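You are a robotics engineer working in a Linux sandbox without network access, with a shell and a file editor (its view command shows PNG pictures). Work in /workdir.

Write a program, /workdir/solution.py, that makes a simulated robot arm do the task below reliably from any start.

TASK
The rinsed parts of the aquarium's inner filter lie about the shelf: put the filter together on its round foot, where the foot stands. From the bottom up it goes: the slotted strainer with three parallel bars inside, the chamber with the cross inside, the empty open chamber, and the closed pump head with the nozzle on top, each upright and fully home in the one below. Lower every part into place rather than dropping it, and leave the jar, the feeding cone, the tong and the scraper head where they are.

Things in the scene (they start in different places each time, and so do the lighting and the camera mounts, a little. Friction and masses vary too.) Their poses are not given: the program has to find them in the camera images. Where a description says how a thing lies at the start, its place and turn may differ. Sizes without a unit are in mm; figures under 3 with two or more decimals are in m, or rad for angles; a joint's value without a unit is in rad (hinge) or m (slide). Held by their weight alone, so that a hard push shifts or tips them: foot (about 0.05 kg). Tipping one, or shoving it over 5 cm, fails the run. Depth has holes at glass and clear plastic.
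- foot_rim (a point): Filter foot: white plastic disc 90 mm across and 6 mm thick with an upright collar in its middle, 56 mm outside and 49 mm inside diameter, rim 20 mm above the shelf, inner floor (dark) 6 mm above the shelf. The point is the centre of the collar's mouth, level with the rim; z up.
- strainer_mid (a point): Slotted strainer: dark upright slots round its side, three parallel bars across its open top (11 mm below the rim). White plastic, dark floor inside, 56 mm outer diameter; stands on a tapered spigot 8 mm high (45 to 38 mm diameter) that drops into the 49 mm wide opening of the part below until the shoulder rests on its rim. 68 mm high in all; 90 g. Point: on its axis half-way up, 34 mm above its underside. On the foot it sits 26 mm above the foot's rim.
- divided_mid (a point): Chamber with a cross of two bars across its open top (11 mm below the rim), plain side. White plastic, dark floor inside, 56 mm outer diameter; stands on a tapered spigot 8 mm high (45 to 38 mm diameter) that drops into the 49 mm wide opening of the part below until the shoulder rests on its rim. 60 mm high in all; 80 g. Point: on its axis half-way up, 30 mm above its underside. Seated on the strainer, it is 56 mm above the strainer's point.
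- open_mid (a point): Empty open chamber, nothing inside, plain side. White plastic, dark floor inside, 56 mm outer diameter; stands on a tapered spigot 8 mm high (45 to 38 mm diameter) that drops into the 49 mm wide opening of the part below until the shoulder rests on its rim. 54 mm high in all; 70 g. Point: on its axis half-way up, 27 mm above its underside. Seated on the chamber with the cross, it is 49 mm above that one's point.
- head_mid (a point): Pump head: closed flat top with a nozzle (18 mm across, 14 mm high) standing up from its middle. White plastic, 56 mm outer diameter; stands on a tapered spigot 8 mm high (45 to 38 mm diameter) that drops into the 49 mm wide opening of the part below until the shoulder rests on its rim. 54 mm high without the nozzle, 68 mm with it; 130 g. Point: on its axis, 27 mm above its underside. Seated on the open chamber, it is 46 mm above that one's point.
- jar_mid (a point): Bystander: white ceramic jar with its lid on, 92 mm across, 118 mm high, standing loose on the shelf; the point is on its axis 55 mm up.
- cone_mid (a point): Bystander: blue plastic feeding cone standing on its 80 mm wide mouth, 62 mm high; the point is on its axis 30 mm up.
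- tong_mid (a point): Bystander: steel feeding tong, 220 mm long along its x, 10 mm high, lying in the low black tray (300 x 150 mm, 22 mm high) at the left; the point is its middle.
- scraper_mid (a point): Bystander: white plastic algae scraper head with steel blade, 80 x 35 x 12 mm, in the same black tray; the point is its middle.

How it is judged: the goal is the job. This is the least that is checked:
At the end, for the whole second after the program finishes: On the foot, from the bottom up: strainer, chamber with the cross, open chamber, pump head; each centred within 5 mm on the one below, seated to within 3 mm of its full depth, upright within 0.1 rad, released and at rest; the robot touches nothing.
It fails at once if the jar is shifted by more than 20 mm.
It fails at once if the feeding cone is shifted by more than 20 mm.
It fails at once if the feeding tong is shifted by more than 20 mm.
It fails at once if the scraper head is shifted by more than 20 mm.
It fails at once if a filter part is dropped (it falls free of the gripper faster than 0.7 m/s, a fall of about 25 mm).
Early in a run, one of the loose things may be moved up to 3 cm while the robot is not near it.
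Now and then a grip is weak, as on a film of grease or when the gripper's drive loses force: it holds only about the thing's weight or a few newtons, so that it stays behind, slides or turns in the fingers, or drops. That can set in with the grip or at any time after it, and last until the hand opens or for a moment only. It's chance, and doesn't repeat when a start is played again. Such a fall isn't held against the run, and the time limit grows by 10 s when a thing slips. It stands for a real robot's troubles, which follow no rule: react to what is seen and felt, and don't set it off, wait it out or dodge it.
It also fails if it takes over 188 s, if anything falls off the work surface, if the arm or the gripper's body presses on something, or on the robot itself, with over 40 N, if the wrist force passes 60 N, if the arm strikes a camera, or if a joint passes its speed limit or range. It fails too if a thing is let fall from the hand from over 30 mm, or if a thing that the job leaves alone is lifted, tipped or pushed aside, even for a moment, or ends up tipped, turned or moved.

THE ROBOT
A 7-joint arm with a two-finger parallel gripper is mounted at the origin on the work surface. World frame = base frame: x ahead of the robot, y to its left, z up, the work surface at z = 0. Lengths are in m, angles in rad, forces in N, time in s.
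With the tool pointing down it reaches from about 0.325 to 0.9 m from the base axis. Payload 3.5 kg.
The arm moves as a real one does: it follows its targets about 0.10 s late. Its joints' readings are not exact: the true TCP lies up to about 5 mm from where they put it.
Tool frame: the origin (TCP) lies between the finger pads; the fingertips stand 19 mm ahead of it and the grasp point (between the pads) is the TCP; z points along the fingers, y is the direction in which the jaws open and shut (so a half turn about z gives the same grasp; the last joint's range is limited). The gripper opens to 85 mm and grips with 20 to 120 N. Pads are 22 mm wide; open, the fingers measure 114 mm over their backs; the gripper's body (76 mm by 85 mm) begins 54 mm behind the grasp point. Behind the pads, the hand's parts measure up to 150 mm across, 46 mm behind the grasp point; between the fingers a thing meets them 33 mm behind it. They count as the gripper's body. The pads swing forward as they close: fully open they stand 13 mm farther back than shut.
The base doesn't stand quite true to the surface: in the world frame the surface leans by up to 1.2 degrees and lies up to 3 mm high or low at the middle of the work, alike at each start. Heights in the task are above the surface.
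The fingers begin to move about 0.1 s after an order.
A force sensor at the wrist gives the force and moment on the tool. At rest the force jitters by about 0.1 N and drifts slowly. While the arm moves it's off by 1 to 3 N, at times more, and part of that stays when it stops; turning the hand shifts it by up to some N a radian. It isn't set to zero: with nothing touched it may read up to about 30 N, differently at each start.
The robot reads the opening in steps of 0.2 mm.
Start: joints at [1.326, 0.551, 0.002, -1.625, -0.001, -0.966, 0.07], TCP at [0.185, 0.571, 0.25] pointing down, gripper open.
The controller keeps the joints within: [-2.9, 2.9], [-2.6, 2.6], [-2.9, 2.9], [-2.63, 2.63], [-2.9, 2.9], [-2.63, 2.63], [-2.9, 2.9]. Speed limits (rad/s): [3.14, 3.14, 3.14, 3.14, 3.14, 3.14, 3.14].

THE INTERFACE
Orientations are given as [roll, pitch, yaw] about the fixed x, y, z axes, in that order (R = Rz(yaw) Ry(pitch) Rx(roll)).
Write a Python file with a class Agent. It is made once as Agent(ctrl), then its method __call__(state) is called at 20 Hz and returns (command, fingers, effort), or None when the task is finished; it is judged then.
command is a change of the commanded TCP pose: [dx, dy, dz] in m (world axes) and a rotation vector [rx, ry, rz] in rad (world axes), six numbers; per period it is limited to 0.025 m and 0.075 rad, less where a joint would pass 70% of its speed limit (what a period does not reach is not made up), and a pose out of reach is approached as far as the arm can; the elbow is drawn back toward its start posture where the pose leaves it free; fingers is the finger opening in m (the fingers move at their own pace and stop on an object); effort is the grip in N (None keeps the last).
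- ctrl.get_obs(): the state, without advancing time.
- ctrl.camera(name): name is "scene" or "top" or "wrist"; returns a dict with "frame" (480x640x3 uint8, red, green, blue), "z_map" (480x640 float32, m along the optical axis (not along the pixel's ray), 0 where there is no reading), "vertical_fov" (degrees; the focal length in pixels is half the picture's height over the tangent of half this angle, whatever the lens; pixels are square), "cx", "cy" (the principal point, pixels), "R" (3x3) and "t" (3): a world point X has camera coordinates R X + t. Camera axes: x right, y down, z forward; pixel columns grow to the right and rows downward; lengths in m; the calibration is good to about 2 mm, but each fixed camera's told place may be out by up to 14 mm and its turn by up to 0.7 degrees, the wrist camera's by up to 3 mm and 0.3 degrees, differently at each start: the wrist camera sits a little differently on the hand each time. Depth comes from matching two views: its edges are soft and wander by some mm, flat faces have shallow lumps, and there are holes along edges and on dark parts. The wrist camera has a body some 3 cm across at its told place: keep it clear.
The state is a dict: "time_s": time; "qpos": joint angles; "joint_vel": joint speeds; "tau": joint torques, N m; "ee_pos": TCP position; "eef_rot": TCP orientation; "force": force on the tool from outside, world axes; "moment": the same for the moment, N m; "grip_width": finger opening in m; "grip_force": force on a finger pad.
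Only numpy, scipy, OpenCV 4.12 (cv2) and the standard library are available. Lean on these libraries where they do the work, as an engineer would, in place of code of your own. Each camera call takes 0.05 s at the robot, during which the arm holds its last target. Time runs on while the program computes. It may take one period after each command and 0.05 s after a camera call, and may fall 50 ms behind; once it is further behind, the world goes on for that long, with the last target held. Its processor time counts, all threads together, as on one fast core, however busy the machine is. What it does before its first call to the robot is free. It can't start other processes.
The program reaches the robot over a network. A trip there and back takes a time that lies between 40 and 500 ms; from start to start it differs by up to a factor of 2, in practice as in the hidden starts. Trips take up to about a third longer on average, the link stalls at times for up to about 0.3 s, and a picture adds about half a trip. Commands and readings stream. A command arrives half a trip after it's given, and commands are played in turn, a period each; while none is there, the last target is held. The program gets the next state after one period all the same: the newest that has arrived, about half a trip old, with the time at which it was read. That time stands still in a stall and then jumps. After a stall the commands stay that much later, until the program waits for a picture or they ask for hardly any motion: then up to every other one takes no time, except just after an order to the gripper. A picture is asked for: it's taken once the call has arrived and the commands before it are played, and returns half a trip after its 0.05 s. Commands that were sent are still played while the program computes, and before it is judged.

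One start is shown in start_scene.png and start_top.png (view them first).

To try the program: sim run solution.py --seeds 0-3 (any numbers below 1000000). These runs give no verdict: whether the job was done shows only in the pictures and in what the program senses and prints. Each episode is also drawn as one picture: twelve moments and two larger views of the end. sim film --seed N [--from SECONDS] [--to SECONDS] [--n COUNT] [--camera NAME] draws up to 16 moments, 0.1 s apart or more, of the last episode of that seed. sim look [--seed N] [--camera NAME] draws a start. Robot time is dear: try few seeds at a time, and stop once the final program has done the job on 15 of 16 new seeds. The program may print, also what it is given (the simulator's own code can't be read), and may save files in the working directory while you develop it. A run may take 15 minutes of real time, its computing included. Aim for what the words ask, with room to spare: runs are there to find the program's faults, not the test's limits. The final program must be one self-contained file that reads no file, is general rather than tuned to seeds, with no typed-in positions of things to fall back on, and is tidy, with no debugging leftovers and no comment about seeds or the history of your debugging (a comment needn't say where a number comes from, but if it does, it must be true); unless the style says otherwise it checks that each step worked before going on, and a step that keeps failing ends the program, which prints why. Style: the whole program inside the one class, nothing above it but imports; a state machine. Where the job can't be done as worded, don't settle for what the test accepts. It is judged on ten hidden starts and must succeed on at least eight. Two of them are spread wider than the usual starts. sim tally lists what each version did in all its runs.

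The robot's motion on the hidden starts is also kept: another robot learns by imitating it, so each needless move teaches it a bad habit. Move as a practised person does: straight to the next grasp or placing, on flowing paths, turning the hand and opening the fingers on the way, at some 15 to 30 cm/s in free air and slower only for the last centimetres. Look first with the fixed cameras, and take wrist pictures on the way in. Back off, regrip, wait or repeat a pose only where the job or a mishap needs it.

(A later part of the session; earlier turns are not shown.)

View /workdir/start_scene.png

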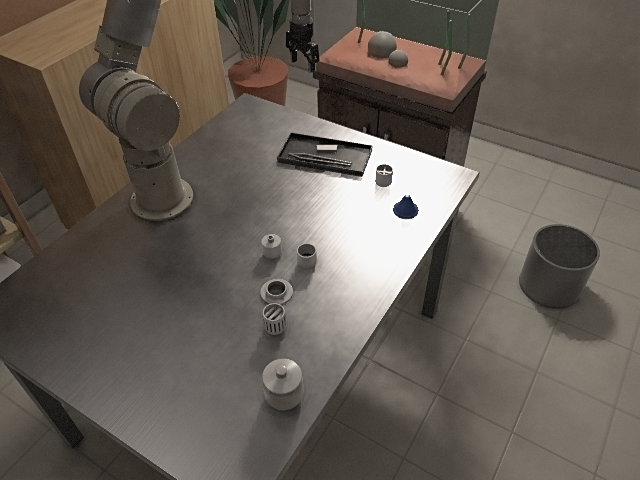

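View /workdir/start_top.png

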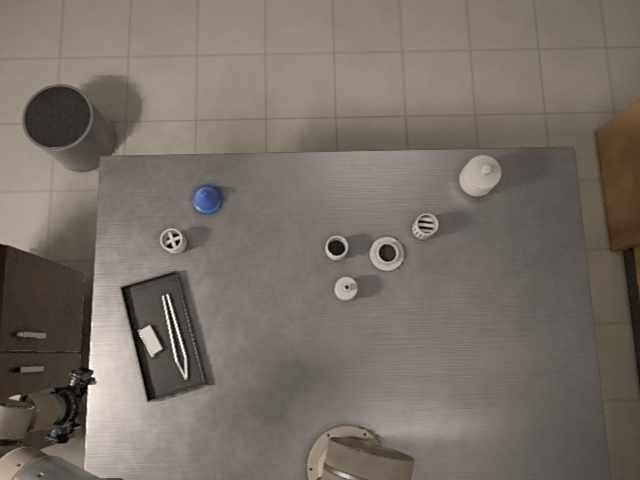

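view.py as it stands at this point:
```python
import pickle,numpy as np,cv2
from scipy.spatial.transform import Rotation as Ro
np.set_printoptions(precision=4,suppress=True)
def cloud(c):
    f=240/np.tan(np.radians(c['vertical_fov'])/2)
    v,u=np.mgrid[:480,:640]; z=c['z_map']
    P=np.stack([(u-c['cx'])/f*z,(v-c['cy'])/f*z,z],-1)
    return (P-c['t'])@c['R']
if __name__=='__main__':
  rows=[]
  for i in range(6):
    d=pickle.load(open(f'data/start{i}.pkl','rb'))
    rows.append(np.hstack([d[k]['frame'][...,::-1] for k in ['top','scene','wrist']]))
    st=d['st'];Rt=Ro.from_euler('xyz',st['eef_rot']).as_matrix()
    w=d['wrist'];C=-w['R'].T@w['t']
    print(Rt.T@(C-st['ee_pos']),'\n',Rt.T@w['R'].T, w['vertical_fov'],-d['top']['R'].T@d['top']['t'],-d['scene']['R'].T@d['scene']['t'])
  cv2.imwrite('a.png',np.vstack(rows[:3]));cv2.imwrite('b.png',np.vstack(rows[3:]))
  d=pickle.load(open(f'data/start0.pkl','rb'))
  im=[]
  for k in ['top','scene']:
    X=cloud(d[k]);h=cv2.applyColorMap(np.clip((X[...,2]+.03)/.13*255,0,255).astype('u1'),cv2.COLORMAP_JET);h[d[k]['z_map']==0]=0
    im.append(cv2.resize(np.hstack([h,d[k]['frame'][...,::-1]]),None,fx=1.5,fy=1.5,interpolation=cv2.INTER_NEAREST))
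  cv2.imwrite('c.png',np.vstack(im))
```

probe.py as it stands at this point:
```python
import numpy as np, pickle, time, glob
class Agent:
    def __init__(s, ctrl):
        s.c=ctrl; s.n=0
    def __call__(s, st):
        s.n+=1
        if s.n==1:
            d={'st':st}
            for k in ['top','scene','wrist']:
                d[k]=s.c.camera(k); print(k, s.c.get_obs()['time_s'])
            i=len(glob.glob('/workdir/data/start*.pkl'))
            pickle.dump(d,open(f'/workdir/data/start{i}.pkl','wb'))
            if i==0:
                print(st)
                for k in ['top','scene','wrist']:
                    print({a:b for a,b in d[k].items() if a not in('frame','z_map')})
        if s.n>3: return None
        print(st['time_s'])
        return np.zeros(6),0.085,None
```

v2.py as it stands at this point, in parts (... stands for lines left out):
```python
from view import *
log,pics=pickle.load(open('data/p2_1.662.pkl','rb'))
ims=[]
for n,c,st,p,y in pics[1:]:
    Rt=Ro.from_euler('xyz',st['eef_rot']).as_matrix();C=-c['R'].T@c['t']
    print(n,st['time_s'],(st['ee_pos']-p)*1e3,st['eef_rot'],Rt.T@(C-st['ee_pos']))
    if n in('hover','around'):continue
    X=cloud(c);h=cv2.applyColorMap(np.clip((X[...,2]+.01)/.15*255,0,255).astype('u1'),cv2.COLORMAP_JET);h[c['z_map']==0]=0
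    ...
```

```bash
cd /workdir; cat > solution.py <<'E'
from types import SimpleNamespace

import cv2
import numpy as np
from scipy import ndimage
from scipy.optimize import least_squares, linear_sum_assignment
from scipy.spatial import ConvexHull
from scipy.spatial.distance import cdist
from scipy.spatial.transform import Rotation


class Agent:
    """Stacks the four parts of the filter on its foot.

    A state machine. Each state is a generator that yields one motion command per
    period and returns the name of the next state:

        SURVEY -> APPROACH -> LOOK -> GRASP -> CARRY -> ALIGN -> LOWER -> RELEASE
        RELEASE -> APPROACH (next part) or CHECK -> DONE

    A lost part leads to RECOVER, a doubtful placing to CHECK, and a step that keeps
    failing to FAILED. A part that has fallen over is first stood up on the shelf.

    A hand pose is [x, y, z, tilt about x, tilt about y, yaw]. A part's pose is the
    centre of its top and its axis. Obstacles are upright columns [x, y, radius,
    height above the shelf].
    """

    ORDER = ("strainer", "cross", "open", "head")
    HEIGHT = {"foot": 0.020, "strainer": 0.068, "cross": 0.060, "open": 0.054, "head": 0.054}
    GRASP_DEPTH = {"strainer": 0.022, "cross": 0.022, "open": 0.021, "head": 0.017}
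    RADIUS, BORE, SPIGOT, NOZZLE = 0.028, 0.0245, 0.008, 0.014

    OPEN, SHUT, EFFORT = 0.077, 0.040, 20.0
    PERIOD, SPEED, ACCELERATION = 0.05, 0.28, 0.8
    METRIC = np.array([1, 1, 1, 0.22, 0.22, 0.22])  # path length per m and per rad
    LOOK_HEIGHT, HOVER_GAP, HEADROOM = 0.135, 0.042, 0.028
    CELL = 0.002
    MAX_SETBACKS = 6

    # Spheres [x, y, z, radius] in the tool frame around the hand, camera and wrist.
    HAND = np.array(
        [[0, side * y, z, r] for side in (-1, 1) for y, z, r in
         ((0.044, 0.003, 0.012), (0.047, -0.018, 0.016), (0.055, -0.046, 0.021), (0.030, -0.080, 0.032))]
        + [[0, 0, -0.100, 0.050], [0.074, 0, -0.124, 0.026], [0, 0, -0.180, 0.055], [0, 0, -0.260, 0.065]])

    def __init__(self, ctrl):
        self.ctrl = ctrl
        self.states = {
            "SURVEY": self._survey, "APPROACH": self._approach, "LOOK": self._look,
            "GRASP": self._grasp, "CARRY": self._carry, "ALIGN": self._align,
            "LOWER": self._lower, "RELEASE": self._release, "CHECK": self._check,
            "RECOVER": self._recover,
        }
        self.state = "SURVEY"
        self.step = self._survey()
        self.obs = None
        self.pose = None             # commanded hand pose
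        self.fingers = self.OPEN
        self.mount = None            # wrist camera in the tool frame: rotation, place
        self.sideways = 0.0          # error of that place along the jaws
        self.plane = np.zeros(3)     # shelf: z = plane . (x, y, 1)
        self.ground = None           # spots well inside the shelf's edge
        self.fixtures = None         # bystanders, from the top camera
        self.nearby = np.zeros((0, 4))  # whatever the last wrist picture showed
        self.spot = {}               # x, y and top height of the foot and each part
        self.surveyed = {}           # where the top camera put things not yet seen closely
        self.errors = []             # the top camera's errors found so far
        self.level = 0               # number of parts seated
        self.part = None             # pose of the part to be grasped
        self.held = None             # pose of the held part in the tool frame
        self.shelf_axis = None       # for a part bound for the shelf: is it to "stand" or "lie"
        self.goal = None             # hand pose at which the held part is home
        self.home = False            # the last lowering ended in contact where expected
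        self.lost_at = None
        self.setbacks = dict.fromkeys(self.ORDER, 0)

    def __call__(self, state):
        self.obs = state
        while self.state in self.states:
            try:
                return next(self.step), self.fingers, self.EFFORT
            except StopIteration as end:
                self.state = end.value
                if self.state in self.states:
                    self.step = self.states[self.state]()
        return None

    # ------------------------------------------------------------------ states

    def _survey(self):
        """Find everything with the top camera and learn how the wrist camera sits."""
        self.pose = np.zeros(6)
        self.pose[5] = self.obs["eef_rot"][2]
        for _ in range(3):
            if self._read_layout(self._capture("top")):
                break
        else:
            return self._fail("the top camera does not show the foot and four parts")
        self._calibrate()
        yield from ()
        return "APPROACH"

    def _approach(self):
        """Bring the open hand over the next part, already turned for the grasp."""
        x, y, top = self.spot[self.kind]
        self.fingers = self.OPEN
        at_part = self._upright(x, y, top - self.GRASP_DEPTH[self.kind])
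        yaw = self._best(self._turns(at_part), self._obstacles(self.kind), 0.025)[5]
        yield from self._travel(self._upright(x, y, max(self.LOOK_HEIGHT, top + 0.05), yaw))
        return "LOOK"

    def _look(self):
        """Measure the part with the wrist camera and confirm that it is the right one."""
        yield from ()
        kind = self.kind
        view = self._capture("wrist")
        standing = self._update_spots(view)
        self.part = None
        if kind in standing:
            self.part = self._fit_standing(view, kind, self.spot[kind][:2], self.HEIGHT[kind])
        if self.part is None:
            self.part = self._find_fallen(view, kind)
        if self.part is None:
            if np.linalg.norm(self.spot[kind][:2] - self.pose[:2]) < 0.03:
                self._search_shelf()
            return self._setback("it is not where it was expected", "APPROACH")
        self._note_nearby(view, ~self._within(view.points, kind, self.part, 0.008))
        middle = self.part.top - self.part.axis * self.HEIGHT[kind] / 2
        self.spot[kind] = np.r_[middle[:2], self._height(middle) + self.HEIGHT[kind] / 2]
        if np.linalg.norm(middle[:2] - self.pose[:2]) > 0.08:
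            return "APPROACH"
        return "GRASP"

    def _grasp(self):
        """Go down around the part, close, and check the width and force of the grip."""
        kind, part = self.kind, self.part
        obstacles = self._obstacles(kind)
        goal = self._best(self._grasps(), obstacles, 0.008)
        turn = self._rotation(goal)
        force = self.obs["force"].copy()
        before = goal - np.r_[turn.apply([0, 0, 0.062]), 0, 0, 0]
        path = self._route(before, obstacles, 0.004) + [goal]
        if not (yield from self._follow(path, (0.04, 5), lambda: self._pushed(force, 14))):
            yield from self._follow([before])
            return self._setback("the hand met something on the way down", "APPROACH")
        if self.shelf_axis and not (yield from self._arrived()):
            yield from self._follow([before])
            return self._setback("the hand did not reach it", "APPROACH")

        self.fingers = self.SHUT
        free = self.obs
        for _ in range(40):
            yield np.zeros(6)
            if self.obs["grip_force"] > self.EFFORT / 2 or self._hand_empty():
                break
            if self.obs["grip_width"] > 2 * self.RADIUS + 0.004:
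                free = self.obs
            elif self.obs["time_s"] > free["time_s"] + 0.3:
                break
        self._take_reading(free)
        if abs(self.obs["grip_width"] - 2 * self.RADIUS) > 0.004:
            yield from self._open()
            yield from self._follow([before])
            return self._setback("the fingers did not close on it", "APPROACH")
        self.held = SimpleNamespace(top=turn.inv().apply(part.top - goal[:3]), axis=turn.inv().apply(part.axis))
        return "CARRY"

    def _carry(self):
        """Lift the part and bring it over the stack, or over a free spot of the shelf."""
        if self.shelf_axis:
            hover = self._free_spot()
            hover[:3] += self.HOVER_GAP * self._normal()
        else:
            x, y, top = self.spot["foot"]
            rest = self._upright(x, y, top + self.HEIGHT[self.kind] - self.SPIGOT - self.GRASP_DEPTH[self.kind])
            hover = self._best(self._turns(rest), self._obstacles(self.kind, "foot"), 0.025)
            hover[:3] += (self.HOVER_GAP + self.SPIGOT) * self._normal()
            if self.level == 0:
                # The foot's place is only roughly known: stay where the part hides less of it.
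                hover[:3] += self._rotation(hover).apply([-0.018, 0, -0.012])
        if not (yield from self._travel(hover, lift=0.05)):
            return "RECOVER"
        return "ALIGN"

    def _align(self):
        """Measure the held part and the rim below it in one picture."""
        view = self._capture("wrist")
        if self._hand_empty(self.ctrl.get_obs()):
            self.lost_at = self.pose[:2].copy()
            return "RECOVER"
        held = self._fit_held(view)
        if held is None and not self.shelf_axis:
            self.shelf_axis = "stand"
            return self._setback("it sits unclearly in the hand", "CARRY")
        self.held = held or self.held
        in_world = SimpleNamespace(top=view.tool + view.turn.apply(self.held.top), axis=view.turn.apply(self.held.axis))
        rest = ~self._within(view.points, self.kind, in_world, 0.008)
        self._note_nearby(view, rest)
        if self.shelf_axis:
            self.goal = self._set_down(self.pose)
            return "LOWER"

        rim = self._fit_stack(self._select(view, rest), self.level, 0.3)
        if rim is None:
            if self.level == 0 and self.setbacks[self.kind] < 3:
                back = np.r_[self._rotation(self.pose).apply([-0.025, 0, -0.025]), 0, 0, 0]
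                if not (yield from self._travel(self.pose + back)):
                    return "RECOVER"
                return self._setback("the foot is hidden", "ALIGN")
            self.shelf_axis = "stand"
            self.lost_at = self.spot["foot"][:2].copy()
            return self._setback("the stack under it is not as it should be", "CARRY")
        self._seen("foot", rim.top[:2])
        goal = self._aim(self.pose, self._normal())
        top = rim.top + self._normal() * (self.HEIGHT[self.kind] - self.SPIGOT)
        goal[:3] = top - self._rotation(goal).apply(self.held.top)
        self.goal = goal if self.level else self._clear_turn(goal, top)
        return "LOWER"

    def _lower(self):
        """Lower the part until the wrist feels it resting on what is below."""
        up = np.r_[self._normal(), 0, 0, 0]
        forces = [self.obs["force"][2]]

        def gap():
            return (self.obs["ee_pos"] - self.goal[:3]) @ up[:3]

        def touching():
            rise = self.obs["force"][2] - np.median(forces[-5:])
            if gap() > 0.002 and rise < 2:
                forces.append(self.obs["force"][2])
            return rise > (2.2 if gap() < 0.003 else 5)

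        above = np.clip((self.pose - self.goal) @ up - 0.012, 0.018, 0.035)
        path = [self.goal + above * up, self.goal + (0.002 if self.shelf_axis else -0.0003) * up]
        yield from self._follow(path, (0.012, 3), touching)
        for _ in range(80):
            if touching() or self._hand_empty() or gap() < -0.003:
                break
            # The command never leads the arm by much, whatever the link's delay.
            lead = (self.obs["ee_pos"] - self.pose[:3]) @ up[:3]
            yield self._command(self.pose - up * np.clip(0.0012 - lead, 0, 0.0003))
        if self._hand_empty():
            self.lost_at = self.pose[:2].copy()
            return "RECOVER"
        touched, early = touching(), gap() > 0.0025
        self.home = touched and abs(gap()) < 0.0025
        yield self._command(self.pose + up * max(0, (self.obs["ee_pos"] - self.pose[:3]) @ up[:3] - 0.0003))
        if early and not (touched and self.shelf_axis):
            if not (yield from self._follow([self.pose + self.HOVER_GAP * up])):
                return "RECOVER"
            return self._setback("it stopped short of its seat", "ALIGN")
        return "RELEASE"

    def _release(self):
        """Let go, and go on if the part was felt to be home."""
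        kind = self.kind
        top = self.pose[:3] + self._rotation(self.pose).apply(self.held.top)
        if not (yield from self._open()):
            return self._fail("the fingers do not open")
        if self.shelf_axis:
            self.spot[kind] = np.r_[top[:2], self.HEIGHT[kind]]
            self.shelf_axis = None
            yield from self._follow([self.pose - np.r_[self._rotation(self.pose).apply([0, 0, 0.07]), 0, 0, 0]])
            return "APPROACH" if self.lost_at is None else "CHECK"
        self.spot[kind] = np.r_[top[:2], self._height(top)]
        if self.home and self.level < len(self.ORDER) - 1:
            self._set_level(self.level + 1)
            return "APPROACH"
        return "CHECK"

    def _check(self):
        """Look at the stack from above and count the parts that are properly seated."""
        self.lost_at = None
        x, y, _ = self.spot["foot"]
        yield from self._travel(self._upright(x, y, self._rim_height(self.level + 1) + 0.065))
        view = self._capture("wrist")
        self._note_nearby(view)
        over = view.heights[np.linalg.norm(view.points[:, :2] - [x, y], axis=1) < 0.032]
        top = np.sort(over)[-30] if len(over) >= 30 else 0.0
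        level = self.level + 1
        while level > 0 and top < self._rim_height(level) - 0.012:
            level -= 1
        rim = self._fit_stack(view, level, 0.55)
        if rim is not None:
            self._seen("foot", rim.top[:2])
        elif level > 0 and (level > self.level or top < self._rim_height(level) + 0.015):
            level -= 1
        for kind in self.ORDER[level:self.level]:
            self.spot[kind] = np.array([x, y, max(top, self.HEIGHT[kind])])
        grown = level > self.level
        self._set_level(level)
        if level == len(self.ORDER):
            print("The filter is assembled.")
            return "DONE"
        return "APPROACH" if grown else self._setback("it is not seated on the stack", "APPROACH")

    def _recover(self):
        """The part has left the hand: look for it where that happened."""
        yield from ()
        self.held, self.shelf_axis, self.fingers = None, None, self.OPEN
        place, self.lost_at = self.lost_at, None
        near_stack = np.linalg.norm(place - self.spot["foot"][:2]) < 0.06
        top = self._rim_height(self.level + 1) if near_stack else self.HEIGHT[self.kind]
        self.spot[self.kind] = np.r_[place, top]
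        return self._setback("it slipped out of the hand", "CHECK" if near_stack else "APPROACH")

    def _setback(self, reason, next_state):
        self.setbacks[self.kind] += 1
        if self.setbacks[self.kind] > self.MAX_SETBACKS:
            return self._fail(f"{self.kind}: too many tries, in the last one {reason}")
        print(f"{self.kind}: {reason}")
        return next_state

    @staticmethod
    def _fail(reason):
        print(f"Stopped: {reason}.")
        return "FAILED"

    # ------------------------------------------------------- what stands where

    @property
    def kind(self):
        """The part that goes on next."""
        return self.ORDER[self.level]

    def _rim_height(self, level):
        return self.HEIGHT["foot"] + sum(self.HEIGHT[kind] - self.SPIGOT for kind in self.ORDER[:level])

    def _set_level(self, level):
        self.level = level
        self.spot["foot"][2] = self._rim_height(level)

    def _normal(self):
        normal = np.r_[-self.plane[:2], 1]
        return normal / np.linalg.norm(normal)

    def _height(self, points, plane=None):
        plane = self.plane if plane is None else plane
        return points[..., 2] - points[..., 0] * plane[0] - points[..., 1] * plane[1] - plane[2]

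    def _seen(self, name, place):
        """Record a close sighting; a first one also corrects all that the top camera placed."""
        self.spot[name][:2] = place
        if name in self.surveyed:
            old = np.median(self.errors, axis=0) if self.errors else np.zeros(2)
            self.errors.append(place - self.surveyed.pop(name))
            change = np.median(self.errors, axis=0) - old
            self.fixtures[:, :2] += change
            for other in self.surveyed:
                self.spot[other][:2] += change

    def _obstacles(self, *without):
        """All known columns, less the named things."""
        columns = []
        nearby = self.nearby
        for name in ("foot",) + self.ORDER[self.level:]:
            x, y, top = self.spot[name]
            if name not in without:
                columns.append([x, y, self.RADIUS, top + self.NOZZLE * (name == "head")])
            elif name == "foot":
                nearby = nearby[np.linalg.norm(nearby[:, :2] - [x, y], axis=1) > 0.04]
        return np.vstack([self.fixtures, nearby, np.reshape(columns, (-1, 4))])

    def _note_nearby(self, view, keep=True):
        keep = keep & (view.heights > 0.012)
        self.nearby = self._columns(view.points[keep], view.heights[keep], 0.008, 6)

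    @staticmethod
    def _columns(points, heights, cell, least):
        """Thin points out to one column for each grid cell that holds enough of them."""
        if not len(points):
            return np.zeros((0, 4))
        index = np.floor(points[:, :2] / cell).astype(np.int64)
        _, first, member, count = np.unique(index @ [4096, 1], return_index=True, return_inverse=True, return_counts=True)
        top = np.zeros(len(first))
        np.maximum.at(top, member, heights)
        return np.column_stack([(index[first] + 0.5) * cell, np.full(len(top), cell / 4), top])[count >= least]

    # ----------------------------------------------------------------- pictures

    def _capture(self, name, shot=None):
        """Take a picture and return the points that stand out of the shelf, without the hand."""
        shot = shot or self.ctrl.camera(name)
        depth, wrist = shot["z_map"], name == "wrist"
        focal = depth.shape[0] / 2 / np.tan(np.radians(shot["vertical_fov"]) / 2)
        rows, cols = np.indices(depth.shape, np.float32)
        eye = -shot["R"].T @ shot["t"]
        view = SimpleNamespace(shot=shot, focal=focal)
        valid = depth > 0
        if wrist:
            view.turn = Rotation.from_matrix(shot["R"].T) * self.mount[0].inv()
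            view.tool = eye - view.turn.apply(self.mount[1])
            eye = eye - view.turn.apply([0, self.sideways, 0])
            valid &= cv2.morphologyEx(depth, cv2.MORPH_GRADIENT, np.ones((2, 2), np.uint8)) < 0.006
        inside = np.dstack([(cols - shot["cx"]) / focal * depth, (rows - shot["cy"]) / focal * depth, depth])
        points = cv2.transform(inside.astype(np.float32), np.c_[shot["R"].T, eye])
        plane = self._fit_plane(points[::8, ::8][valid[::8, ::8]], 0.0013 if wrist else 0.004)
        heights = self._height(points, plane.astype(np.float32))
        if wrist:
            self.plane = plane
        else:
            arm = ndimage.binary_dilation(valid & (heights > 0.24), iterations=5)
            valid &= ~arm & (points[..., 0] > 0.15) & (points[..., 0] < 1.0) & (abs(points[..., 1]) < 0.65)
            view.ground = points[valid & (abs(heights) < 0.03)]
            view.height_map = np.where(valid, heights, 0).astype(np.float32)
        valid &= heights > 0.004
        colour = shot["frame"][valid].astype(np.float32)
        view.eye, view.plane = eye, plane
        view.points, view.heights = points[valid], heights[valid]
        view.blue = colour[:, 2] > 1.35 * colour[:, 0] + 10
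        if wrist:
            local = (view.points - view.tool) @ view.turn.as_matrix()
            hand = (local[:, 2] < 0.026) & (abs(local[:, 0]) < 0.05) & (abs(local[:, 1]) < 0.09)
            between = (abs(local[:, 1]) < 0.0265) & (local[:, 2] > -0.037) & (self.held is not None)
            view.finger_sides = local[hand & (local[:, 2] > -0.012) & (abs(local[:, 0]) < 0.015), 1]
            view = self._select(view, ~hand | between)
        return view

    @staticmethod
    def _select(view, keep):
        return SimpleNamespace(**{**vars(view), "points": view.points[keep],
                                  "heights": view.heights[keep], "blue": view.blue[keep]})

    def _fit_plane(self, points, tolerance):
        """The shelf's plane by consensus, or the last one if too little of it shows."""
        points = points[(abs(points[:, 2]) < 0.05) & (points[:, 0] > 0.1)].astype(float)
        if len(points) < 300:
            return self.plane
        design, z = np.c_[points[:, :2], np.ones(len(points))], points[:, 2]
        picks = np.random.default_rng(0).integers(len(points), size=(60, 3))
        planes = (np.linalg.pinv(design[picks]) @ z[picks][..., None])[..., 0]
        plane = planes[np.argmax((abs(planes @ design.T - z) < tolerance).sum(axis=1))]
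        for _ in range(3):
            near = abs(design @ plane - z) < 1.3 * tolerance
            plane = np.linalg.lstsq(design[near], z[near], rcond=None)[0]
        return plane

    def _calibrate(self):
        """With the arm at rest, relate the wrist camera to the hand and centre it on the fingers."""
        shot = self.ctrl.camera("wrist")
        self._take_reading(self.ctrl.get_obs())
        back = self._rotation(self.pose).inv()
        self.mount = (back * Rotation.from_matrix(shot["R"].T), back.apply(-shot["R"].T @ shot["t"] - self.pose[:3]))
        sides = self._capture("wrist", shot).finger_sides
        left, right = sides[sides < -0.02], sides[sides > 0.02]
        if min(len(left), len(right)) > 50:
            self.sideways = np.clip((np.percentile(left, 75) + np.percentile(right, 25)) / 2, -0.004, 0.004)
        self.plane = np.zeros(3)

    def _occupancy(self, points, corner, shape, cell):
        index = np.floor((points[:, :2] - corner) / cell + 0.5).astype(int)
        index = index[((index >= 0) & (index < shape)).all(axis=1)]
        grid = np.zeros(shape, np.float32)
        grid[index[:, 0], index[:, 1]] = 1
        return grid

    @staticmethod
    def _ring_mean(grid, inner, outer, cell):
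        """Mean of the grid over a ring around each cell."""
        reach = int(outer / cell) + 1
        radius = np.hypot(*np.mgrid[-reach:reach + 1, -reach:reach + 1]) * cell
        kernel = ((radius >= inner) & (radius <= outer)).astype(np.float32)
        return cv2.filter2D(grid, -1, kernel / kernel.sum(), borderType=cv2.BORDER_CONSTANT)

    @staticmethod
    def _sample(view, image, places, height):
        """The image's values at places that lie at one height above the shelf."""
        z = places @ view.plane[:2] + view.plane[2] + height
        x, y, depth = np.moveaxis(np.dstack([places, z]) @ view.shot["R"].T + view.shot["t"], -1, 0)
        cols, rows = view.focal * x / depth + view.shot["cx"], view.focal * y / depth + view.shot["cy"]
        return cv2.remap(image, cols.astype(np.float32), rows.astype(np.float32), cv2.INTER_LINEAR)

    def _read_layout(self, view):
        """Find and name the foot and the parts in the top picture; the rest are obstacles."""
        cell, corner, shape = 0.004, np.array([0.15, -0.65]), (212, 325)
        places = corner + np.moveaxis(np.indices(shape), 0, -1) * cell
        grey = cv2.cvtColor(view.shot["frame"], cv2.COLOR_RGB2GRAY).astype(np.float32)

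        def grid(keep):
            return self._occupancy(view.points[keep], corner, shape, cell)

        # Parts: white rings of the right size and height with free space around them.
        raised = grid((view.heights > 0.025) & ~view.blue)
        score = self._ring_mean(raised, 0.017, 0.027, cell) - self._ring_mean(raised, 0.036, 0.046, cell)
        score[self._ring_mean(grid(view.heights > 0.082), 0, 0.03, cell) > 0.03] = 0
        centres, features = [], []
        patch = np.moveaxis(np.mgrid[-15:16, -15:16], 0, -1) * self.CELL
        radius = np.linalg.norm(patch, axis=-1)
        while score.max() > 0.3 and len(centres) < 8:
            centre, strength = places.reshape(-1, 2)[score.argmax()], score.max()
            score[np.linalg.norm(places - centre, axis=-1) < 0.05] = 0
            distance = np.linalg.norm(view.points[:, :2] - centre, axis=1)
            top = np.percentile(view.heights[distance < 0.032], 90)
            middle = np.median(self._sample(view, view.height_map, centre + patch, top)[radius < 0.012])
            gx, gy = (g[radius < 0.016] for g in np.gradient(self._sample(view, grey, centre + patch, top)))
            stripes = abs(np.sum((gx + 1j * gy) ** 2)) / np.sum(gx ** 2 + gy ** 2 + 1)
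            centres.append(centre)
            features.append([top, middle, stripes, min(strength, 0.6)])
        if len(centres) < len(self.ORDER):
            return False
        # Rim and middle heights as this camera's soft depth shows them, stripes, ring score.
        typical = np.array([[0.053, 0.043, 0.85, 0.6], [0.046, 0.036, 0.15, 0.6],
                            [0.039, 0.013, 0.25, 0.6], [0.060, 0.059, 0.20, 0.6]])
        spread = np.array([0.005, 0.008, 0.25, 0.1])
        chosen = linear_sum_assignment(cdist(typical / spread, np.array(features) / spread, "sqeuclidean"))[1]
        spots = {kind: np.r_[centres[i], self.HEIGHT[kind]] for kind, i in zip(self.ORDER, chosen)}

        # Foot: a dark round floor in a white disc, low, with a raised collar.
        flat = self._sample(view, grey, places, 0.013)
        relief = self._sample(view, view.height_map, places, 0.013)
        floor, disc = self._ring_mean(flat, 0, 0.018, cell), self._ring_mean(flat, 0.027, 0.042, cell)
        collar = self._ring_mean(relief, 0.020, 0.030, cell) - self._ring_mean(relief, 0.052, 0.062, cell)
        score = (disc - floor) / (disc + 10) * np.clip(collar / 0.008, 0, 1)
        score[(self._ring_mean(raised, 0, 0.035, cell) > 0.1) | (self._ring_mean(relief, 0, 0.04, cell) < 0.003)] = 0
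        if score.max() < 0.25:
            return False
        spots["foot"] = np.r_[places.reshape(-1, 2)[score.argmax()], self.HEIGHT["foot"]]

        self.spot = spots
        self.surveyed = {name: spot[:2].copy() for name, spot in spots.items()}
        other = (cdist(view.points[:, :2], list(self.surveyed.values())).min(axis=1) > 0.042) & (view.heights > 0.012)
        self.fixtures = self._columns(view.points[other], view.heights[other] + 0.005, 0.012, 4)
        ground = ndimage.binary_fill_holes(self._occupancy(view.ground, corner, shape, cell))
        self.ground = places[::5, ::5][(ndimage.distance_transform_edt(ground) * cell > 0.08)[::5, ::5]]
        return True

    def _find_rim(self, view, kind, height, around, reach):
        """Best place for a level rim at this height, and the share of the rim seen there."""
        cells = int((reach + 0.04) / self.CELL)
        corner, shape = around - cells * self.CELL, (2 * cells + 1,) * 2
        level = self._occupancy(view.points[abs(view.heights - height) < 0.004], corner, shape, self.CELL)
        higher = self._occupancy(view.points[view.heights > height + 0.005], corner, shape, self.CELL)
        filled = self._ring_mean(level, 0.012, 0.021, self.CELL)
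        score = self._ring_mean(level, 0.0245, 0.0275, self.CELL)
        score *= np.minimum(1, 1.4 * filled) if kind == "head" else 1 - filled
        score -= 1.5 * self._ring_mean(higher, 0.023, 0.029, self.CELL)
        best = np.unravel_index(score.argmax(), shape)
        return corner + np.array(best) * self.CELL, score[best]

    def _update_spots(self, view):
        """Update the things seen standing on the shelf, and return their names."""
        loose = self.ORDER[self.level:]
        found = {}
        for name in loose + ("foot",) * (self.level == 0):
            place, share = self._find_rim(view, name, self.HEIGHT[name], self.pose[:2], 0.16)
            if share > 0.62:
                found[name] = place
        for name, place in found.items():
            for other in loose:
                mixed_up = (other not in found and name != "foot"
                            and np.linalg.norm(self.spot[other][:2] - place) < 0.04
                            and np.linalg.norm(self.spot[name][:2] - place) > 0.06)
                if mixed_up and name in self.surveyed and other in self.surveyed:
                    self.spot[other][:2] = self.spot[name][:2]
                    self.surveyed[name], self.surveyed[other] = self.surveyed[other], self.surveyed[name]
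            self._seen(name, place)
            self.spot[name][2] = self.HEIGHT[name]
        return found

    def _strays(self, view, margin):
        """Clusters of points that belong to no known thing, largest first."""
        keep = (view.heights > 0.024) & ~view.blue
        places = view.points[:, :2]
        for name in self.ORDER[self.level + 1:]:
            if self.spot[name][2] == self.HEIGHT[name]:
                keep &= np.linalg.norm(places - self.spot[name][:2], axis=1) > self.RADIUS + margin
        x, y, top = self.spot["foot"]
        from_stack = np.linalg.norm(places - [x, y], axis=1)
        keep &= (from_stack > self.RADIUS + margin) | (view.heights > top + margin)
        cell, corner, shape = 0.004, np.array([0.1, -0.7]), (240, 350)
        tall = (view.heights > 0.085) & (from_stack > 0.06)
        jar = ndimage.binary_dilation(self._occupancy(view.points[tall], corner, shape, cell), iterations=3)
        occupied = ndimage.binary_dilation(self._occupancy(view.points[keep], corner, shape, cell)) & ~jar
        labels = ndimage.label(occupied)[0]
        index = np.clip(np.floor((places - corner) / cell + 0.5).astype(int), 0, np.array(shape) - 1)
        member = labels[index[:, 0], index[:, 1]] * keep
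        areas = np.bincount(labels.ravel())[1:] * cell ** 2
        return [view.points[member == i + 1] for i in np.argsort(-areas)[:3] if areas[i] > 0.0009]

    def _find_fallen(self, view, kind):
        """Pose of a part that lies, leans or stands on its head, if it is in the picture."""
        best, normal, half = None, self._normal(), self.HEIGHT[kind] / 2
        axes = [normal, -normal] + [np.array([np.cos(a), np.sin(a), 0]) for a in np.arange(8) * np.pi / 4]
        for points in self._strays(view, 0.005):
            low, high = np.percentile(points, [2, 98], axis=0)
            middle = np.r_[(low[:2] + high[:2]) / 2, high[2] - self.RADIUS]
            trials = [self._fit(points, view.eye, kind, middle + half * axis, axis, (0.005, 0.002), 200) for axis in axes]
            for trial in sorted(trials, key=lambda t: -t.share)[:3]:
                pose = self._fit(points, view.eye, kind, trial.top, trial.axis, (0.001,))
                if pose.share > (best.share if best else 0.7):
                    best = pose
        return best

    def _search_shelf(self):
        """Look for the next part all over the shelf with the fixed cameras."""
        for name in ("scene", "top"):
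            for points in self._strays(self._capture(name), 0.028):
                place = np.median(points[:, :2], axis=0)
                if cdist([place], self.ground).min() < 0.09 and np.linalg.norm(place - self.pose[:2]) > 0.03:
                    self.spot[self.kind] = np.r_[place, self.HEIGHT[self.kind]]
                    return

    # -------------------------------------------------------- fitting the parts

    def _profile(self, kind):
        """The outline as segments (radius, height from the top), the solid to their right."""
        height, outer, bore = self.HEIGHT[kind], self.RADIUS - 0.0004, self.BORE
        if kind == "foot":
            line = [(0, -0.014), (bore, -0.014), (bore, 0), (outer, 0), (outer, -0.014), (0.045, -0.014)]
        else:
            if kind == "head":
                line = [(0, self.NOZZLE), (0.009, self.NOZZLE), (0.009, 0)]
            else:
                line = [(0, 0.014 - height), (bore, 0.014 - height), (bore, 0)]
            shoulder = self.SPIGOT - height
            line += [(outer, 0), (outer, shoulder), (0.0225, shoulder), (0.019, -height), (0, -height)]
        segments = list(zip(line, line[1:]))
        if kind in ("strainer", "cross"):
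            segments.append(((0, -0.011), (bore, -0.011)))
        return np.array(segments)

    def _fit(self, points, eye, kind, top, axis, scales=(0.003, 0.001), count=900, lean=True):
        """Fit the part's shape to points; share is the part of them that lies on it."""
        points = points[::max(1, len(points) // count)].astype(float)
        sight = eye - points
        sight /= np.linalg.norm(sight, axis=1, keepdims=True)
        (r0, z0), (r1, z1) = self._profile(kind).transpose(1, 2, 0)[..., None]
        dr, dz = r1 - r0, z1 - z0
        length = np.hypot(dr, dz)
        across = np.linalg.svd(axis[None])[2][1:]

        def pose(x):
            leaning = axis + 30 * x[3:] @ across if lean else axis
            return top + x[:3], leaning / np.linalg.norm(leaning)

        def distances(x):
            origin, direction = pose(x)
            z = (points - origin) @ direction
            outward = points - origin - z[:, None] * direction
            r = np.sqrt(np.einsum("ij,ij->i", outward, outward)) + 1e-9
            facing = (dr * (sight @ direction) - dz * np.einsum("ij,ij->i", sight, outward) / r) / length
            along = np.clip(((r - r0) * dr + (z - z0) * dz) / length ** 2, 0, 1)
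            squared = (r - r0 - along * dr) ** 2 + (z - z0 - along * dz) ** 2
            return np.sqrt(np.where(facing > -0.05, squared, 0.01).min(axis=0))

        x = np.zeros(5 if lean else 3)
        for scale in scales:
            x = least_squares(lambda mm: distances(mm / 1000) / scale, 1000 * x, loss="cauchy",
                              ftol=2e-3, max_nfev=12).x / 1000
        origin, direction = pose(x)
        return SimpleNamespace(top=origin, axis=direction, share=np.mean(distances(x) < 0.0015))

    def _within(self, points, kind, pose, margin):
        offset = points - pose.top
        z = offset @ pose.axis
        return ((np.einsum("ij,ij->i", offset, offset) - z ** 2 < (self.RADIUS + margin) ** 2)
                & (z < self.NOZZLE * (kind == "head") + margin) & (z > -self.HEIGHT[kind] - margin))

    def _fit_standing(self, view, kind, place, height, lean=False):
        """Pose of an upright part whose top is near this place and height, or None."""
        guess = SimpleNamespace(top=self._upright(*place, height)[:3], axis=self._normal())
        points = view.points[self._within(view.points, kind, guess, 0.005)]
        if len(points) < 150:
            return None
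        pose = self._fit(points, view.eye, kind, guess.top, guess.axis, lean=lean)
        level = abs(self._height(pose.top) - height) < 0.003 and pose.axis @ guess.axis > np.cos(0.06)
        return pose if level and pose.share > 0.7 else None

    def _fit_stack(self, view, level, least):
        """Pose of the top of the stack if it is this many parts high and they are seated."""
        kind, height = (("foot",) + self.ORDER)[level], self._rim_height(level)
        place, share = self._find_rim(view, kind, height, self.spot["foot"][:2], 0.03 if level else 0.07)
        if share < least:
            return None
        return self._fit_standing(view, kind, place, height, lean=level > 0 and share > 0.7)

    def _fit_held(self, view):
        """Pose of the held part in the tool frame; it may have slid or swung in the fingers."""
        kind, back = self.kind, view.turn.inv()
        points, eye = (view.points - view.tool) @ view.turn.as_matrix(), back.apply(view.eye - view.tool)
        points = points[(np.linalg.norm(points, axis=1) < 0.1) & (abs(points[:, 1]) < 0.03)]
        best = None
        for swing in (0, 0.4, -0.4):
            turn = Rotation.from_rotvec([0, swing, 0])
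            guess = SimpleNamespace(top=turn.apply(self.held.top), axis=turn.apply(self.held.axis))
            z = (points - guess.top) @ guess.axis
            r = np.linalg.norm(points - guess.top - z[:, None] * guess.axis, axis=1)
            wall = z[(r > 0.018) & (r < 0.032)]
            if len(wall) > 300 and guess.axis[2] < 0:
                guess.top = guess.top + guess.axis * np.percentile(wall, 98)
            own = points[self._within(points, kind, guess, 0.012)]
            if len(own) < 500:
                continue
            pose = self._fit(own, eye, kind, guess.top, guess.axis)
            if pose.share > (best.share if best else 0.65):
                best = pose
            if pose.share > 0.8:
                break
        return best

    # ------------------------------------------------------------ choosing poses

    @staticmethod
    def _rotation(pose):
        pose = np.asarray(pose)
        return (Rotation.from_rotvec(pose[..., 3:] * [1, 1, 0]) * Rotation.from_rotvec(pose[..., 3:] * [0, 0, 1])
                * Rotation.from_rotvec([np.pi, 0, 0]))

    @staticmethod
    def _tilt(direction):
        """The tilt that takes the vertical to this direction."""
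        return Rotation.align_vectors([direction], [[0, 0, 1]])[0].as_rotvec()[:2]

    def _pose_of(self, place, turn, near_yaw):
        tilt = self._tilt(turn.apply([0, 0, -1]))
        x, y, _ = (Rotation.from_rotvec([*tilt, 0]).inv() * turn).apply([1, 0, 0])
        return np.r_[place, tilt, near_yaw + (np.arctan2(y, x) - near_yaw + np.pi) % (2 * np.pi) - np.pi]

    def _upright(self, x, y, height, yaw=None):
        """Hand square to the shelf at this height above it."""
        return np.r_[x, y, self.plane @ [x, y, 1] + height, self._tilt(self._normal()),
                     self.pose[5] if yaw is None else yaw]

    def _turns(self, pose):
        """The pose at every yaw, the present one among them."""
        return [np.r_[pose[:5], self.pose[5] + turn] for turn in np.arange(-24, 25) * np.pi / 18]

    def _best(self, poses, obstacles, room):
        """The pose that leaves the hand room, with the least travel and twist of the wrist."""
        poses = np.array(poses)
        twist = abs(poses[:, 5] - np.arctan2(poses[:, 1], poses[:, 0]))
        poses, twist = poses[twist < 2.3], twist[twist < 2.3]
        reach = cdist(obstacles[:, :2], poses[:, :2]).min(axis=1) < 0.3
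        obstacles = obstacles[reach]
        centres, radii = self._spheres(poses)
        clearance = np.full(len(poses), room)
        if len(obstacles):
            for i, spheres in enumerate(centres):
                aside = cdist(spheres[:, :2], obstacles[:, :2]) - obstacles[:, 2]
                over = self._height(spheres)[:, None] - obstacles[:, 3]
                distance = np.hypot(np.maximum(aside, 0), np.maximum(over, 0)) - radii[:, None]
                clearance[i] = min(room, distance.min())
        travel = np.linalg.norm((poses - self.pose) * self.METRIC, axis=1)
        cost = (60 * (room - clearance) + 400 * np.maximum(0, 0.003 - clearance) + abs(poses[:, 5] - self.pose[5])
                + 3 * travel + 2.5 * np.maximum(0, twist - 1.3))
        return poses[cost.argmin()].copy()

    def _spheres(self, poses):
        """Centres, for each pose, and radii of the spheres around the hand and what it holds."""
        spheres = self.HAND
        if self.held is not None:
            ends = [np.r_[self.held.top - self.held.axis * depth, 0.031]
                    for depth in (0.02, self.HEIGHT[self.kind] - 0.028)]
            spheres = np.vstack([spheres, ends])
        turned = np.einsum("nij,kj->nki", self._rotation(poses).as_matrix(), spheres[:, :3])
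        return poses[:, None, :3] + turned, spheres[:, 3]

    def _grasps(self):
        """Hand poses for the part. One that has fallen is taken at a slant, for a quarter turn."""
        kind, top, axis, normal = self.kind, self.part.top, self.part.axis, self._normal()
        if axis @ normal > 0.7:
            self.shelf_axis = None
            return self._turns(np.r_[top - axis * self.GRASP_DEPTH[kind], self._tilt(axis), 0])
        if axis @ normal > -0.7:
            self.shelf_axis = "stand"
            place, headings = top - axis * 0.017, [np.arctan2(axis[1], axis[0])]
            slant = np.pi / 4 - max(0, np.arcsin(axis @ normal))
        else:
            self.shelf_axis = "lie"
            place, headings = top - axis * (self.HEIGHT[kind] - 0.02), np.arange(-12, 12) * np.pi / 12
            slant = np.pi / 4
        return [np.r_[place, -slant * np.sin(heading), slant * np.cos(heading), heading + half * np.pi]
                for heading in headings for half in range(-2, 3)]

    def _aim(self, pose, axis):
        """The pose, turned as little as needed to point the held part's axis this way."""
        turn = self._rotation(pose)
        correction = Rotation.align_vectors([axis], [turn.apply(self.held.axis)])[0]
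        return self._pose_of(pose[:3], correction * turn, pose[5])

    def _spun(self, pose, about, angle):
        """The pose, turned about the shelf's normal through a point."""
        spin = Rotation.from_rotvec(self._normal() * angle)
        return self._pose_of(about + spin.apply(pose[:3] - about), spin * self._rotation(pose), pose[5] + angle)

    def _clear_turn(self, goal, top):
        """The goal, turned about the part's axis if something seen nearby is in the hand's way."""
        options = [self._spun(goal, top, angle) for angle in np.arange(-4, 5) * np.pi / 9]
        return self._best(options, self._obstacles(self.kind, "foot"), 0.008)

    def _set_down(self, pose):
        """The pose, turned and lowered so that the held part stands or lies on the shelf."""
        normal = self._normal()
        if self.shelf_axis == "stand":
            axis, height = normal, self.HEIGHT[self.kind]
        else:
            hand = self._rotation(pose).apply([0, 0, -1])
            axis, height = self._rotation(pose).apply(self.held.axis), self.RADIUS
            if axis @ normal < -0.7:
                axis = hand
            axis = axis - normal * (axis @ normal)
            axis /= np.linalg.norm(axis)
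        pose = self._aim(pose, axis)
        pose[2] += height - self._height(pose[:3] + self._rotation(pose).apply(self.held.top))
        return pose

    def _free_spot(self):
        """Hand pose for setting the held part down nearby, clear of everything else."""
        obstacles = self._obstacles(self.kind)
        reach = np.linalg.norm(self.ground, axis=1)
        places = self.ground[(reach > 0.45) & (reach < 0.66)]
        room = (cdist(places, obstacles[:, :2]) - obstacles[:, 2]).min(axis=1)
        cost = np.linalg.norm(places - self.pose[:2], axis=1) + 10 * np.maximum(0, 0.085 - room)
        level = self._set_down(self.pose)
        options = []
        for angle in np.arange(-6, 7) * np.pi / 6:
            turned = self._spun(level, level[:3], angle)
            hand = self._rotation(turned).apply([0, 0, -1])
            for place in places[np.argsort(cost)[:4]]:
                # A hand that leans far back toward the base would straighten the wrist.
                if hand[:2] @ place / np.linalg.norm(place) > -0.3:
                    options.append(np.r_[place, turned[2] + self.plane[:2] @ (place - turned[:2]), turned[3:]])
        return self._best(options, obstacles, 0.025)

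    # ------------------------------------------------------------------- moving

    def _command(self, pose):
        turn = self._rotation(pose) * self._rotation(self.pose).inv()
        command = np.r_[pose[:3] - self.pose[:3], turn.as_rotvec()]
        self.pose = pose.copy()
        return command

    def _take_reading(self, obs):
        """Take the arm's pose at rest as the commanded one."""
        self.pose = self._pose_of(obs["ee_pos"], Rotation.from_euler("xyz", obs["eef_rot"]), self.pose[5])

    def _hand_empty(self, obs=None):
        return (obs or self.obs)["grip_width"] < 2 * self.RADIUS - 0.007

    def _pushed(self, force, limit):
        return np.linalg.norm(self.obs["force"] - force) > limit

    def _open(self):
        self.fingers, self.held = self.OPEN, None
        for _ in range(40):
            yield np.zeros(6)
            if self.obs["grip_width"] > 2 * self.RADIUS + 0.003 and self.obs["grip_force"] < 1:
                return True
        return False

    def _arrived(self):
        """Wait for the arm to reach the commanded pose; if it cannot, adopt the one it has."""
        for _ in range(25):
            turn = Rotation.from_euler("xyz", self.obs["eef_rot"]) * self._rotation(self.pose).inv()
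            if np.linalg.norm(self.obs["ee_pos"] - self.pose[:3]) < 0.004 and turn.magnitude() < 0.04:
                return True
            yield np.zeros(6)
        self._take_reading(self.obs)
        return False

    def _route(self, goal, obstacles, margin, lift=0.0):
        """Waypoints straight to the goal, on the lowest arch that clears the obstacles."""
        share = np.linspace(0, 1, 31)
        poses = self.pose + share[:, None] * (goal - self.pose)
        span = np.linalg.norm(goal[:2] - self.pose[:2])
        centres, radii = self._spheres(poses)
        obstacles = obstacles[cdist(obstacles[:, :2], poses[:, :2]).min(axis=1) < 0.3]
        lowest = np.full(len(share), -1.0)
        for i, spheres in enumerate(centres):
            aside = cdist(spheres[:, :2], obstacles[:, :2]) - obstacles[:, 2] - radii[:, None]
            tops = np.where(aside < min(margin, 0.008 + 0.5 * span * share[i]), obstacles[:, 3], -1.0)
            tops = tops.max(axis=1, initial=-0.01)
            lowest[i] = poses[i, 2] + np.max(tops + min(margin + 0.008, self.HEADROOM) + radii - self._height(spheres))
        lowest = ndimage.maximum_filter1d(lowest, 3)
        lowest[0], lowest[-1] = max(lowest[0], self.pose[2] + lift), max(lowest[-1], goal[2])
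        corners = ConvexHull(np.vstack([np.c_[share, lowest], [[0, -2], [1, -2]]])).vertices
        poses[:, 2] = lowest
        return list(poses[np.sort(corners[corners < len(share)])])

    def _travel(self, goal, lift=0.0):
        """Move over everything to the goal, or to above it if it is hemmed in."""
        without = (self.kind,) if self.held is not None else ()
        return (yield from self._follow(self._route(goal, self._obstacles(*without), 0.035, lift)))

    def _follow(self, waypoints, landing=None, stop=None):
        """Follow the waypoints. False if stop() said so or the held part was lost on the way."""
        poses = self._trajectory(np.array([self.pose, *waypoints]), landing)
        gripped_at = self.obs["ee_pos"][:2]
        for i, pose in enumerate(poses):
            if stop and stop():
                return False
            if self.held is not None and self._hand_empty():
                self.lost_at, self.fingers = gripped_at, self.OPEN
                for ahead in np.cumsum([0.8, 0.6, 0.4, 0.2]) if i and not landing else ():
                    yield self._command(np.array([np.interp(i - 1 + ahead, range(len(poses)), c) for c in poses.T]))
                return False
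            if self.obs["grip_width"] > 2 * self.RADIUS - 0.002:
                gripped_at = self.obs["ee_pos"][:2]
            yield self._command(pose)
        return True

    def _trajectory(self, waypoints, landing):
        """One pose per period along the waypoints, with rounded corners and gentle ends.

        landing is (speed at the end, its growth per m before the end).
        """
        def lengths(poses):
            return np.r_[0, np.cumsum(np.linalg.norm(np.diff(poses, axis=0) * self.METRIC, axis=1) + 1e-9)]

        def resample(at, given, poses):
            return np.column_stack([np.interp(at, given, column) for column in poses.T])

        along = lengths(waypoints)
        if along[-1] < 0.002:
            return waypoints[-1:]
        path = resample(np.linspace(0, along[-1], int(along[-1] / 0.001) + 3), along, waypoints)
        half = min(24, len(path) // 2)
        padded = np.pad(path, ((half, half), (0, 0)), "reflect", reflect_type="odd")
        path = ndimage.uniform_filter1d(padded, 2 * half + 1, axis=0)[half:-half]
        along = lengths(path)
        bend = np.linalg.norm(np.gradient(np.gradient(path * self.METRIC, along, axis=0), along, axis=0), axis=1)
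        limit = np.minimum(self.SPEED, np.sqrt(1.3 * self.ACCELERATION / (bend + 1e-6)))
        if landing:
            limit = np.minimum(limit, landing[0] + landing[1] * (along[-1] - along))
        limit[[0, -1]] = 0
        gain = 2 * self.ACCELERATION * along
        speed = np.sqrt(np.maximum(1e-8, np.minimum(np.minimum.accumulate(limit ** 2 - gain) + gain,
                                                    np.minimum.accumulate((limit ** 2 + gain)[::-1])[::-1] - gain)))
        times = np.r_[0, np.cumsum(2 * np.diff(along) / (speed[1:] + speed[:-1]))]
        poses = resample(np.linspace(0, times[-1], int(times[-1] / self.PERIOD) + 2), times, path)
        return ndimage.convolve1d(np.vstack([poses, poses[-1:]]), [0.25, 0.5, 0.25], axis=0, mode="nearest")[1:]
E
cat > t1.py <<'E'
from view import *
from solution import Agent
import time
class C: pass
for i in range(6):
    d=pickle.load(open(f'data/start{i}.pkl','rb'));c=C();c.camera=lambda n:d[n];c.get_obs=lambda:d['st']
    a=Agent(c);a.obs=d['st'];t=time.process_time();print(list(a._survey()),time.process_time()-t,a.sideways,len(a.fixtures),len(a.ground));print({k:v[:2].round(3).tolist() for k,v in a.spot.items()})
    if abs(d['st']['force'][0]-1.662)<.01: A=a
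log,pics=pickle.load(open('data/p2_1.662.pkl','rb'))
print([ (l[0]['time_s'],l[0]['ee_pos']) for l in log[:5]])
from types import SimpleNamespace as S
a=A
for n,c,st,p,y in pics[1:]:
    a.pose=np.r_[p,0,0,y];t=time.process_time()
    if n in('hover','hover2','low'):
        v=a._capture('wrist',c);t1=time.process_time();f=a._update_spots(v);t2=time.process_time()
        print(n,a.plane,[round(float(a._find_rim(v,k,a.HEIGHT[k],p[:2],.16)[1]),2) for k in a.HEIGHT])
        for k in f:
            t3=time.process_time();r=a._fit_standing(v,k,f[k],a.HEIGHT[k]);print('   ',k,f[k],r and (r.top,a._height(r.top),r.share),round(t1-t,3),round(t2-t1,3),round(time.process_time()-t3,3))
    elif n!='around':
        a.level=1;a.held=S(top=np.array([0,0,-.021]),axis=np.array([0,0,-1.]));v=a._capture('wrist',c);h=a._fit_held(v);print(n,h,time.process_time()-t)
        if 'foot' in n:
            w=S(top=v.tool+v.turn.apply(h.top),axis=v.turn.apply(h.axis));v=a._select(v,~a._within(v.points,'cross',w,.008))
            print('   ',a._find_rim(v,'foot',.02,p[:2],.07),a._fit_stack(v,0,.3))
E
OMP_NUM_THREADS=1 OPENBLAS_NUM_THREADS=1 python3 t1.py
```

```text
[] 1.1208414930000001 -0.0029495999257097283 235 1429
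{'strainer': [0.386, -0.17], 'cross': [0.542, -0.15], 'open': [0.47, 0.386], 'head': [0.53, 0.006], 'foot': [0.494, 0.21]}
[] 0.31990783600000006 -0.0005875040164135502 189 1467
{'strainer': [0.574, 0.102], 'cross': [0.526, 0.226], 'open': [0.606, -0.19], 'head': [0.498, 0.314], 'foot': [0.394, -0.286]}
[] 0.25365918799999987 -0.0008156386587091016 193 1462
{'strainer': [0.562, -0.126], 'cross': [0.53, -0.414], 'open': [0.434, 0.326], 'head': [0.714, 0.07], 'foot': [0.454, 0.086]}
[] 0.30491150700000036 2.312803124564916e-05 192 1424
{'strainer': [0.554, 0.05], 'cross': [0.638, -0.118], 'open': [0.474, -0.25], 'head': [0.53, -0.038], 'foot': [0.466, 0.214]}
[] 0.26236378100000035 -0.0008989710333198418 218 1400
{'strainer': [0.47, 0.066], 'cross': [0.602, 0.154], 'open': [0.614, -0.166], 'head': [0.554, -0.394], 'foot': [0.59, 0.314]}
[] 0.31014521500000036 -0.00013379459734893032 220 1425
{'strainer': [0.55, 0.266], 'cross': [0.478, -0.022], 'open': [0.458, -0.174], 'head': [0.658, 0.134], 'foot': [0.638, -0.186]}
[(0.0, array([0.1835, 0.5713, 0.2501])), (0.3333, array([0.1835, 0.5714, 0.2501])), (0.375, array([0.1835, 0.5714, 0.2501])), (0.4417, array([0.1834, 0.5714, 0.2501])), (0.4917, array([0.1834, 0.5714, 0.2501]))]
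hover [ 0.0024  0.0129 -0.0021] [0.63, 0.0, 0.0, 0.98, 0.06]
    open [0.482  0.3695] (array([0.4811, 0.3697, 0.0579]), np.float64(0.05405339100485856), np.float64(0.9575371549893843)) 0.301 0.137 0.02
    foot [0.502  0.1935] (array([0.5023, 0.1933, 0.0222]), np.float64(0.02058620068945427), np.float64(0.9358841778697001)) 0.301 0.137 0.018
hover2 [ 0.0025  0.013  -0.0022] [0.63, 0.0, 0.0, 0.96, 0.07]
    open [0.482  0.3695] (array([0.481 , 0.3697, 0.0578]), np.float64(0.05398504553156247), np.float64(0.9595744680851064)) 0.056 0.133 0.015
    foot [0.502  0.1935] (array([0.5023, 0.1934, 0.0222]), np.float64(0.020565502959366835), np.float64(0.9324324324324325)) 0.056 0.133 0.014
hover [ 0.0032  0.0122 -0.0013] [0.98, 0.0, 0.0, 0.96, 0.07]
    open [0.4806 0.3668] (array([0.4809, 0.3687, 0.0586]), np.float64(0.0539017562965378), np.float64(0.9722792607802875)) 0.035 0.141 0.019
    foot [0.5026 0.1928] (array([0.5025, 0.1923, 0.0233]), np.float64(0.020691066543784352), np.float64(0.9247881355932204)) 0.035 0.141 0.018
hover2 [ 0.0032  0.0122 -0.0014] [0.99, 0.0, 0.0, 0.94, 0.07]
    open [0.4806 0.3668] (array([0.481 , 0.3687, 0.0587]), np.float64(0.05403483758487981), np.float64(0.977710233029382)) 0.043 0.145 0.025
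    foot [0.5026 0.1928] (array([0.5025, 0.1923, 0.0232]), np.float64(0.02066633662112977), np.float64(0.9180497925311203)) 0.043 0.145 0.014
hover [ 0.004   0.011  -0.0009] [0.69, 0.13, 0.73, 0.22, 0.97]
    cross [ 0.5526 -0.1678] (array([ 0.5527, -0.1687,  0.0592]), np.float64(0.05974155788414304), np.float64(0.9322404371584699)) 0.065 0.134 0.011
    head [ 0.5426 -0.0098] (array([ 0.5412, -0.0104,  0.0552]), np.float64(0.05406590482115029), np.float64(0.9631901840490797)) 0.065 0.134 0.009
    foot [0.5026 0.1902] (array([0.5024, 0.1904, 0.0238]), np.float64(0.02062676196050236), np.float64(0.9456289978678039)) 0.065 0.134 0.009
hover2 [ 0.004   0.0109 -0.0009] [0.7, 0.13, 0.76, 0.22, 0.96]
    cross [ 0.5526 -0.1678] (array([ 0.5527, -0.1688,  0.0591]), np.float64(0.05960290416076548), np.float64(0.9357997823721437)) 0.024 0.131 0.02
    head [ 0.5426 -0.0098] (array([ 0.5412, -0.0105,  0.0552]), np.float64(0.05406580855171746), np.float64(0.9558521560574949)) 0.024 0.131 0.017
    foot [0.5026 0.1882] (array([0.5024, 0.1904, 0.0238]), np.float64(0.020597532125873667), np.float64(0.9379450661241099)) 0.024 0.131 0.016
hover [ 0.0041  0.0099 -0.0007] [0.35, 0.19, 0.98, 0.24, 0.98]
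    cross [ 0.553  -0.1706] (array([ 0.5523, -0.1701,  0.0599]), np.float64(0.059988539370714807), np.float64(0.9451152579582875)) 0.035 0.147 0.019
    head [ 0.541  -0.0126] (array([ 0.5408, -0.0114,  0.0555]), np.float64(0.05404532268953666), np.float64(0.9629248197734295)) 0.035 0.147 0.02
hover2 [ 0.0043  0.0097 -0.0008] [0.32, 0.17, 0.97, 0.24, 1.0]
    cross [ 0.553  -0.1706] (array([ 0.5523, -0.1703,  0.0599]), np.float64(0.05998489977360771), np.float64(0.9424778761061947)) 0.034 0.139 0.028
    head [ 0.541  -0.0126] (array([ 0.5407, -0.0115,  0.0555]), np.float64(0.05409025875269403), np.float64(0.970164609053498)) 0.034 0.139 0.017
hover [ 0.0042  0.0092 -0.0003] [0.05, 0.96, 0.21, 0.22, 0.1]
    strainer [ 0.3911 -0.2103] (array([ 0.3913, -0.2093,  0.0674]), np.float64(0.06792261739224494), np.float64(0.9562563580874873)) 0.031 0.139 0.018
hover2 [ 0.0035  0.0092 -0.    ] [0.02, 0.96, 0.16, 0.19, 0.05]
    strainer [ 0.3911 -0.2103] (array([ 0.3913, -0.2093,  0.0673]), np.float64(0.06791645844657535), np.float64(0.952)) 0.032 0.138 0.015
low [ 0.0043  0.0102 -0.0009] [0.32, 0.15, 0.98, 0.24, 0.98]
    cross [ 0.551  -0.1706] (array([ 0.5522, -0.1703,  0.0597]), np.float64(0.05995385457350483), np.float64(0.9512448132780082)) 0.037 0.158 0.021
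    head [ 0.541  -0.0126] (array([ 0.5407, -0.0115,  0.0554]), np.float64(0.05404183020657804), np.float64(0.9709844559585492)) 0.037 0.158 0.015
held namespace(top=array([-0.0004,  0.0001, -0.0206]), axis=array([-0.0008,  0.0077, -1.    ]), share=np.float64(0.9579741379310345)) 0.07399883000000074
lifted namespace(top=array([-0.0004,  0.0002, -0.0205]), axis=array([ 0.0006,  0.0084, -1.    ]), share=np.float64(0.9587404994571118)) 0.074674310999999
foot40 namespace(top=array([-0.0004,  0.0001, -0.0206]), axis=array([-0.0026,  0.0075, -1.    ]), share=np.float64(0.95995670995671)) 0.06748983600000003
    (array([0.5026, 0.1928]), np.float32(0.99107146)) namespace(top=array([0.5025, 0.1927, 0.0232]), axis=array([-0.0032, -0.0128,  0.9999]), share=np.float64(0.9431072210065645))
foot20 namespace(top=array([-0.0004,  0.0002, -0.0205]), axis=array([-0.0043,  0.0124, -0.9999]), share=np.float64(0.9632034632034632)) 0.06577132500000005
    (array([0.5026, 0.1928]), np.float32(0.8482143)) namespace(top=array([0.5025, 0.1924, 0.023 ]), axis=array([-0.0029, -0.0128,  0.9999]), share=np.float64(0.9433962264150944))
foot0 namespace(top=array([-0.0004,  0.0001, -0.0206]), axis=array([ 0.    ,  0.0055, -1.    ]), share=np.float64(0.962080173347779)) 0.06448231000000071
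    (array([0.5026, 0.1928]), np.float32(0.625)) namespace(top=array([0.5021, 0.1925, 0.0229]), axis=array([-0.0031, -0.0127,  0.9999]), share=np.float64(0.9360824742268041))
```

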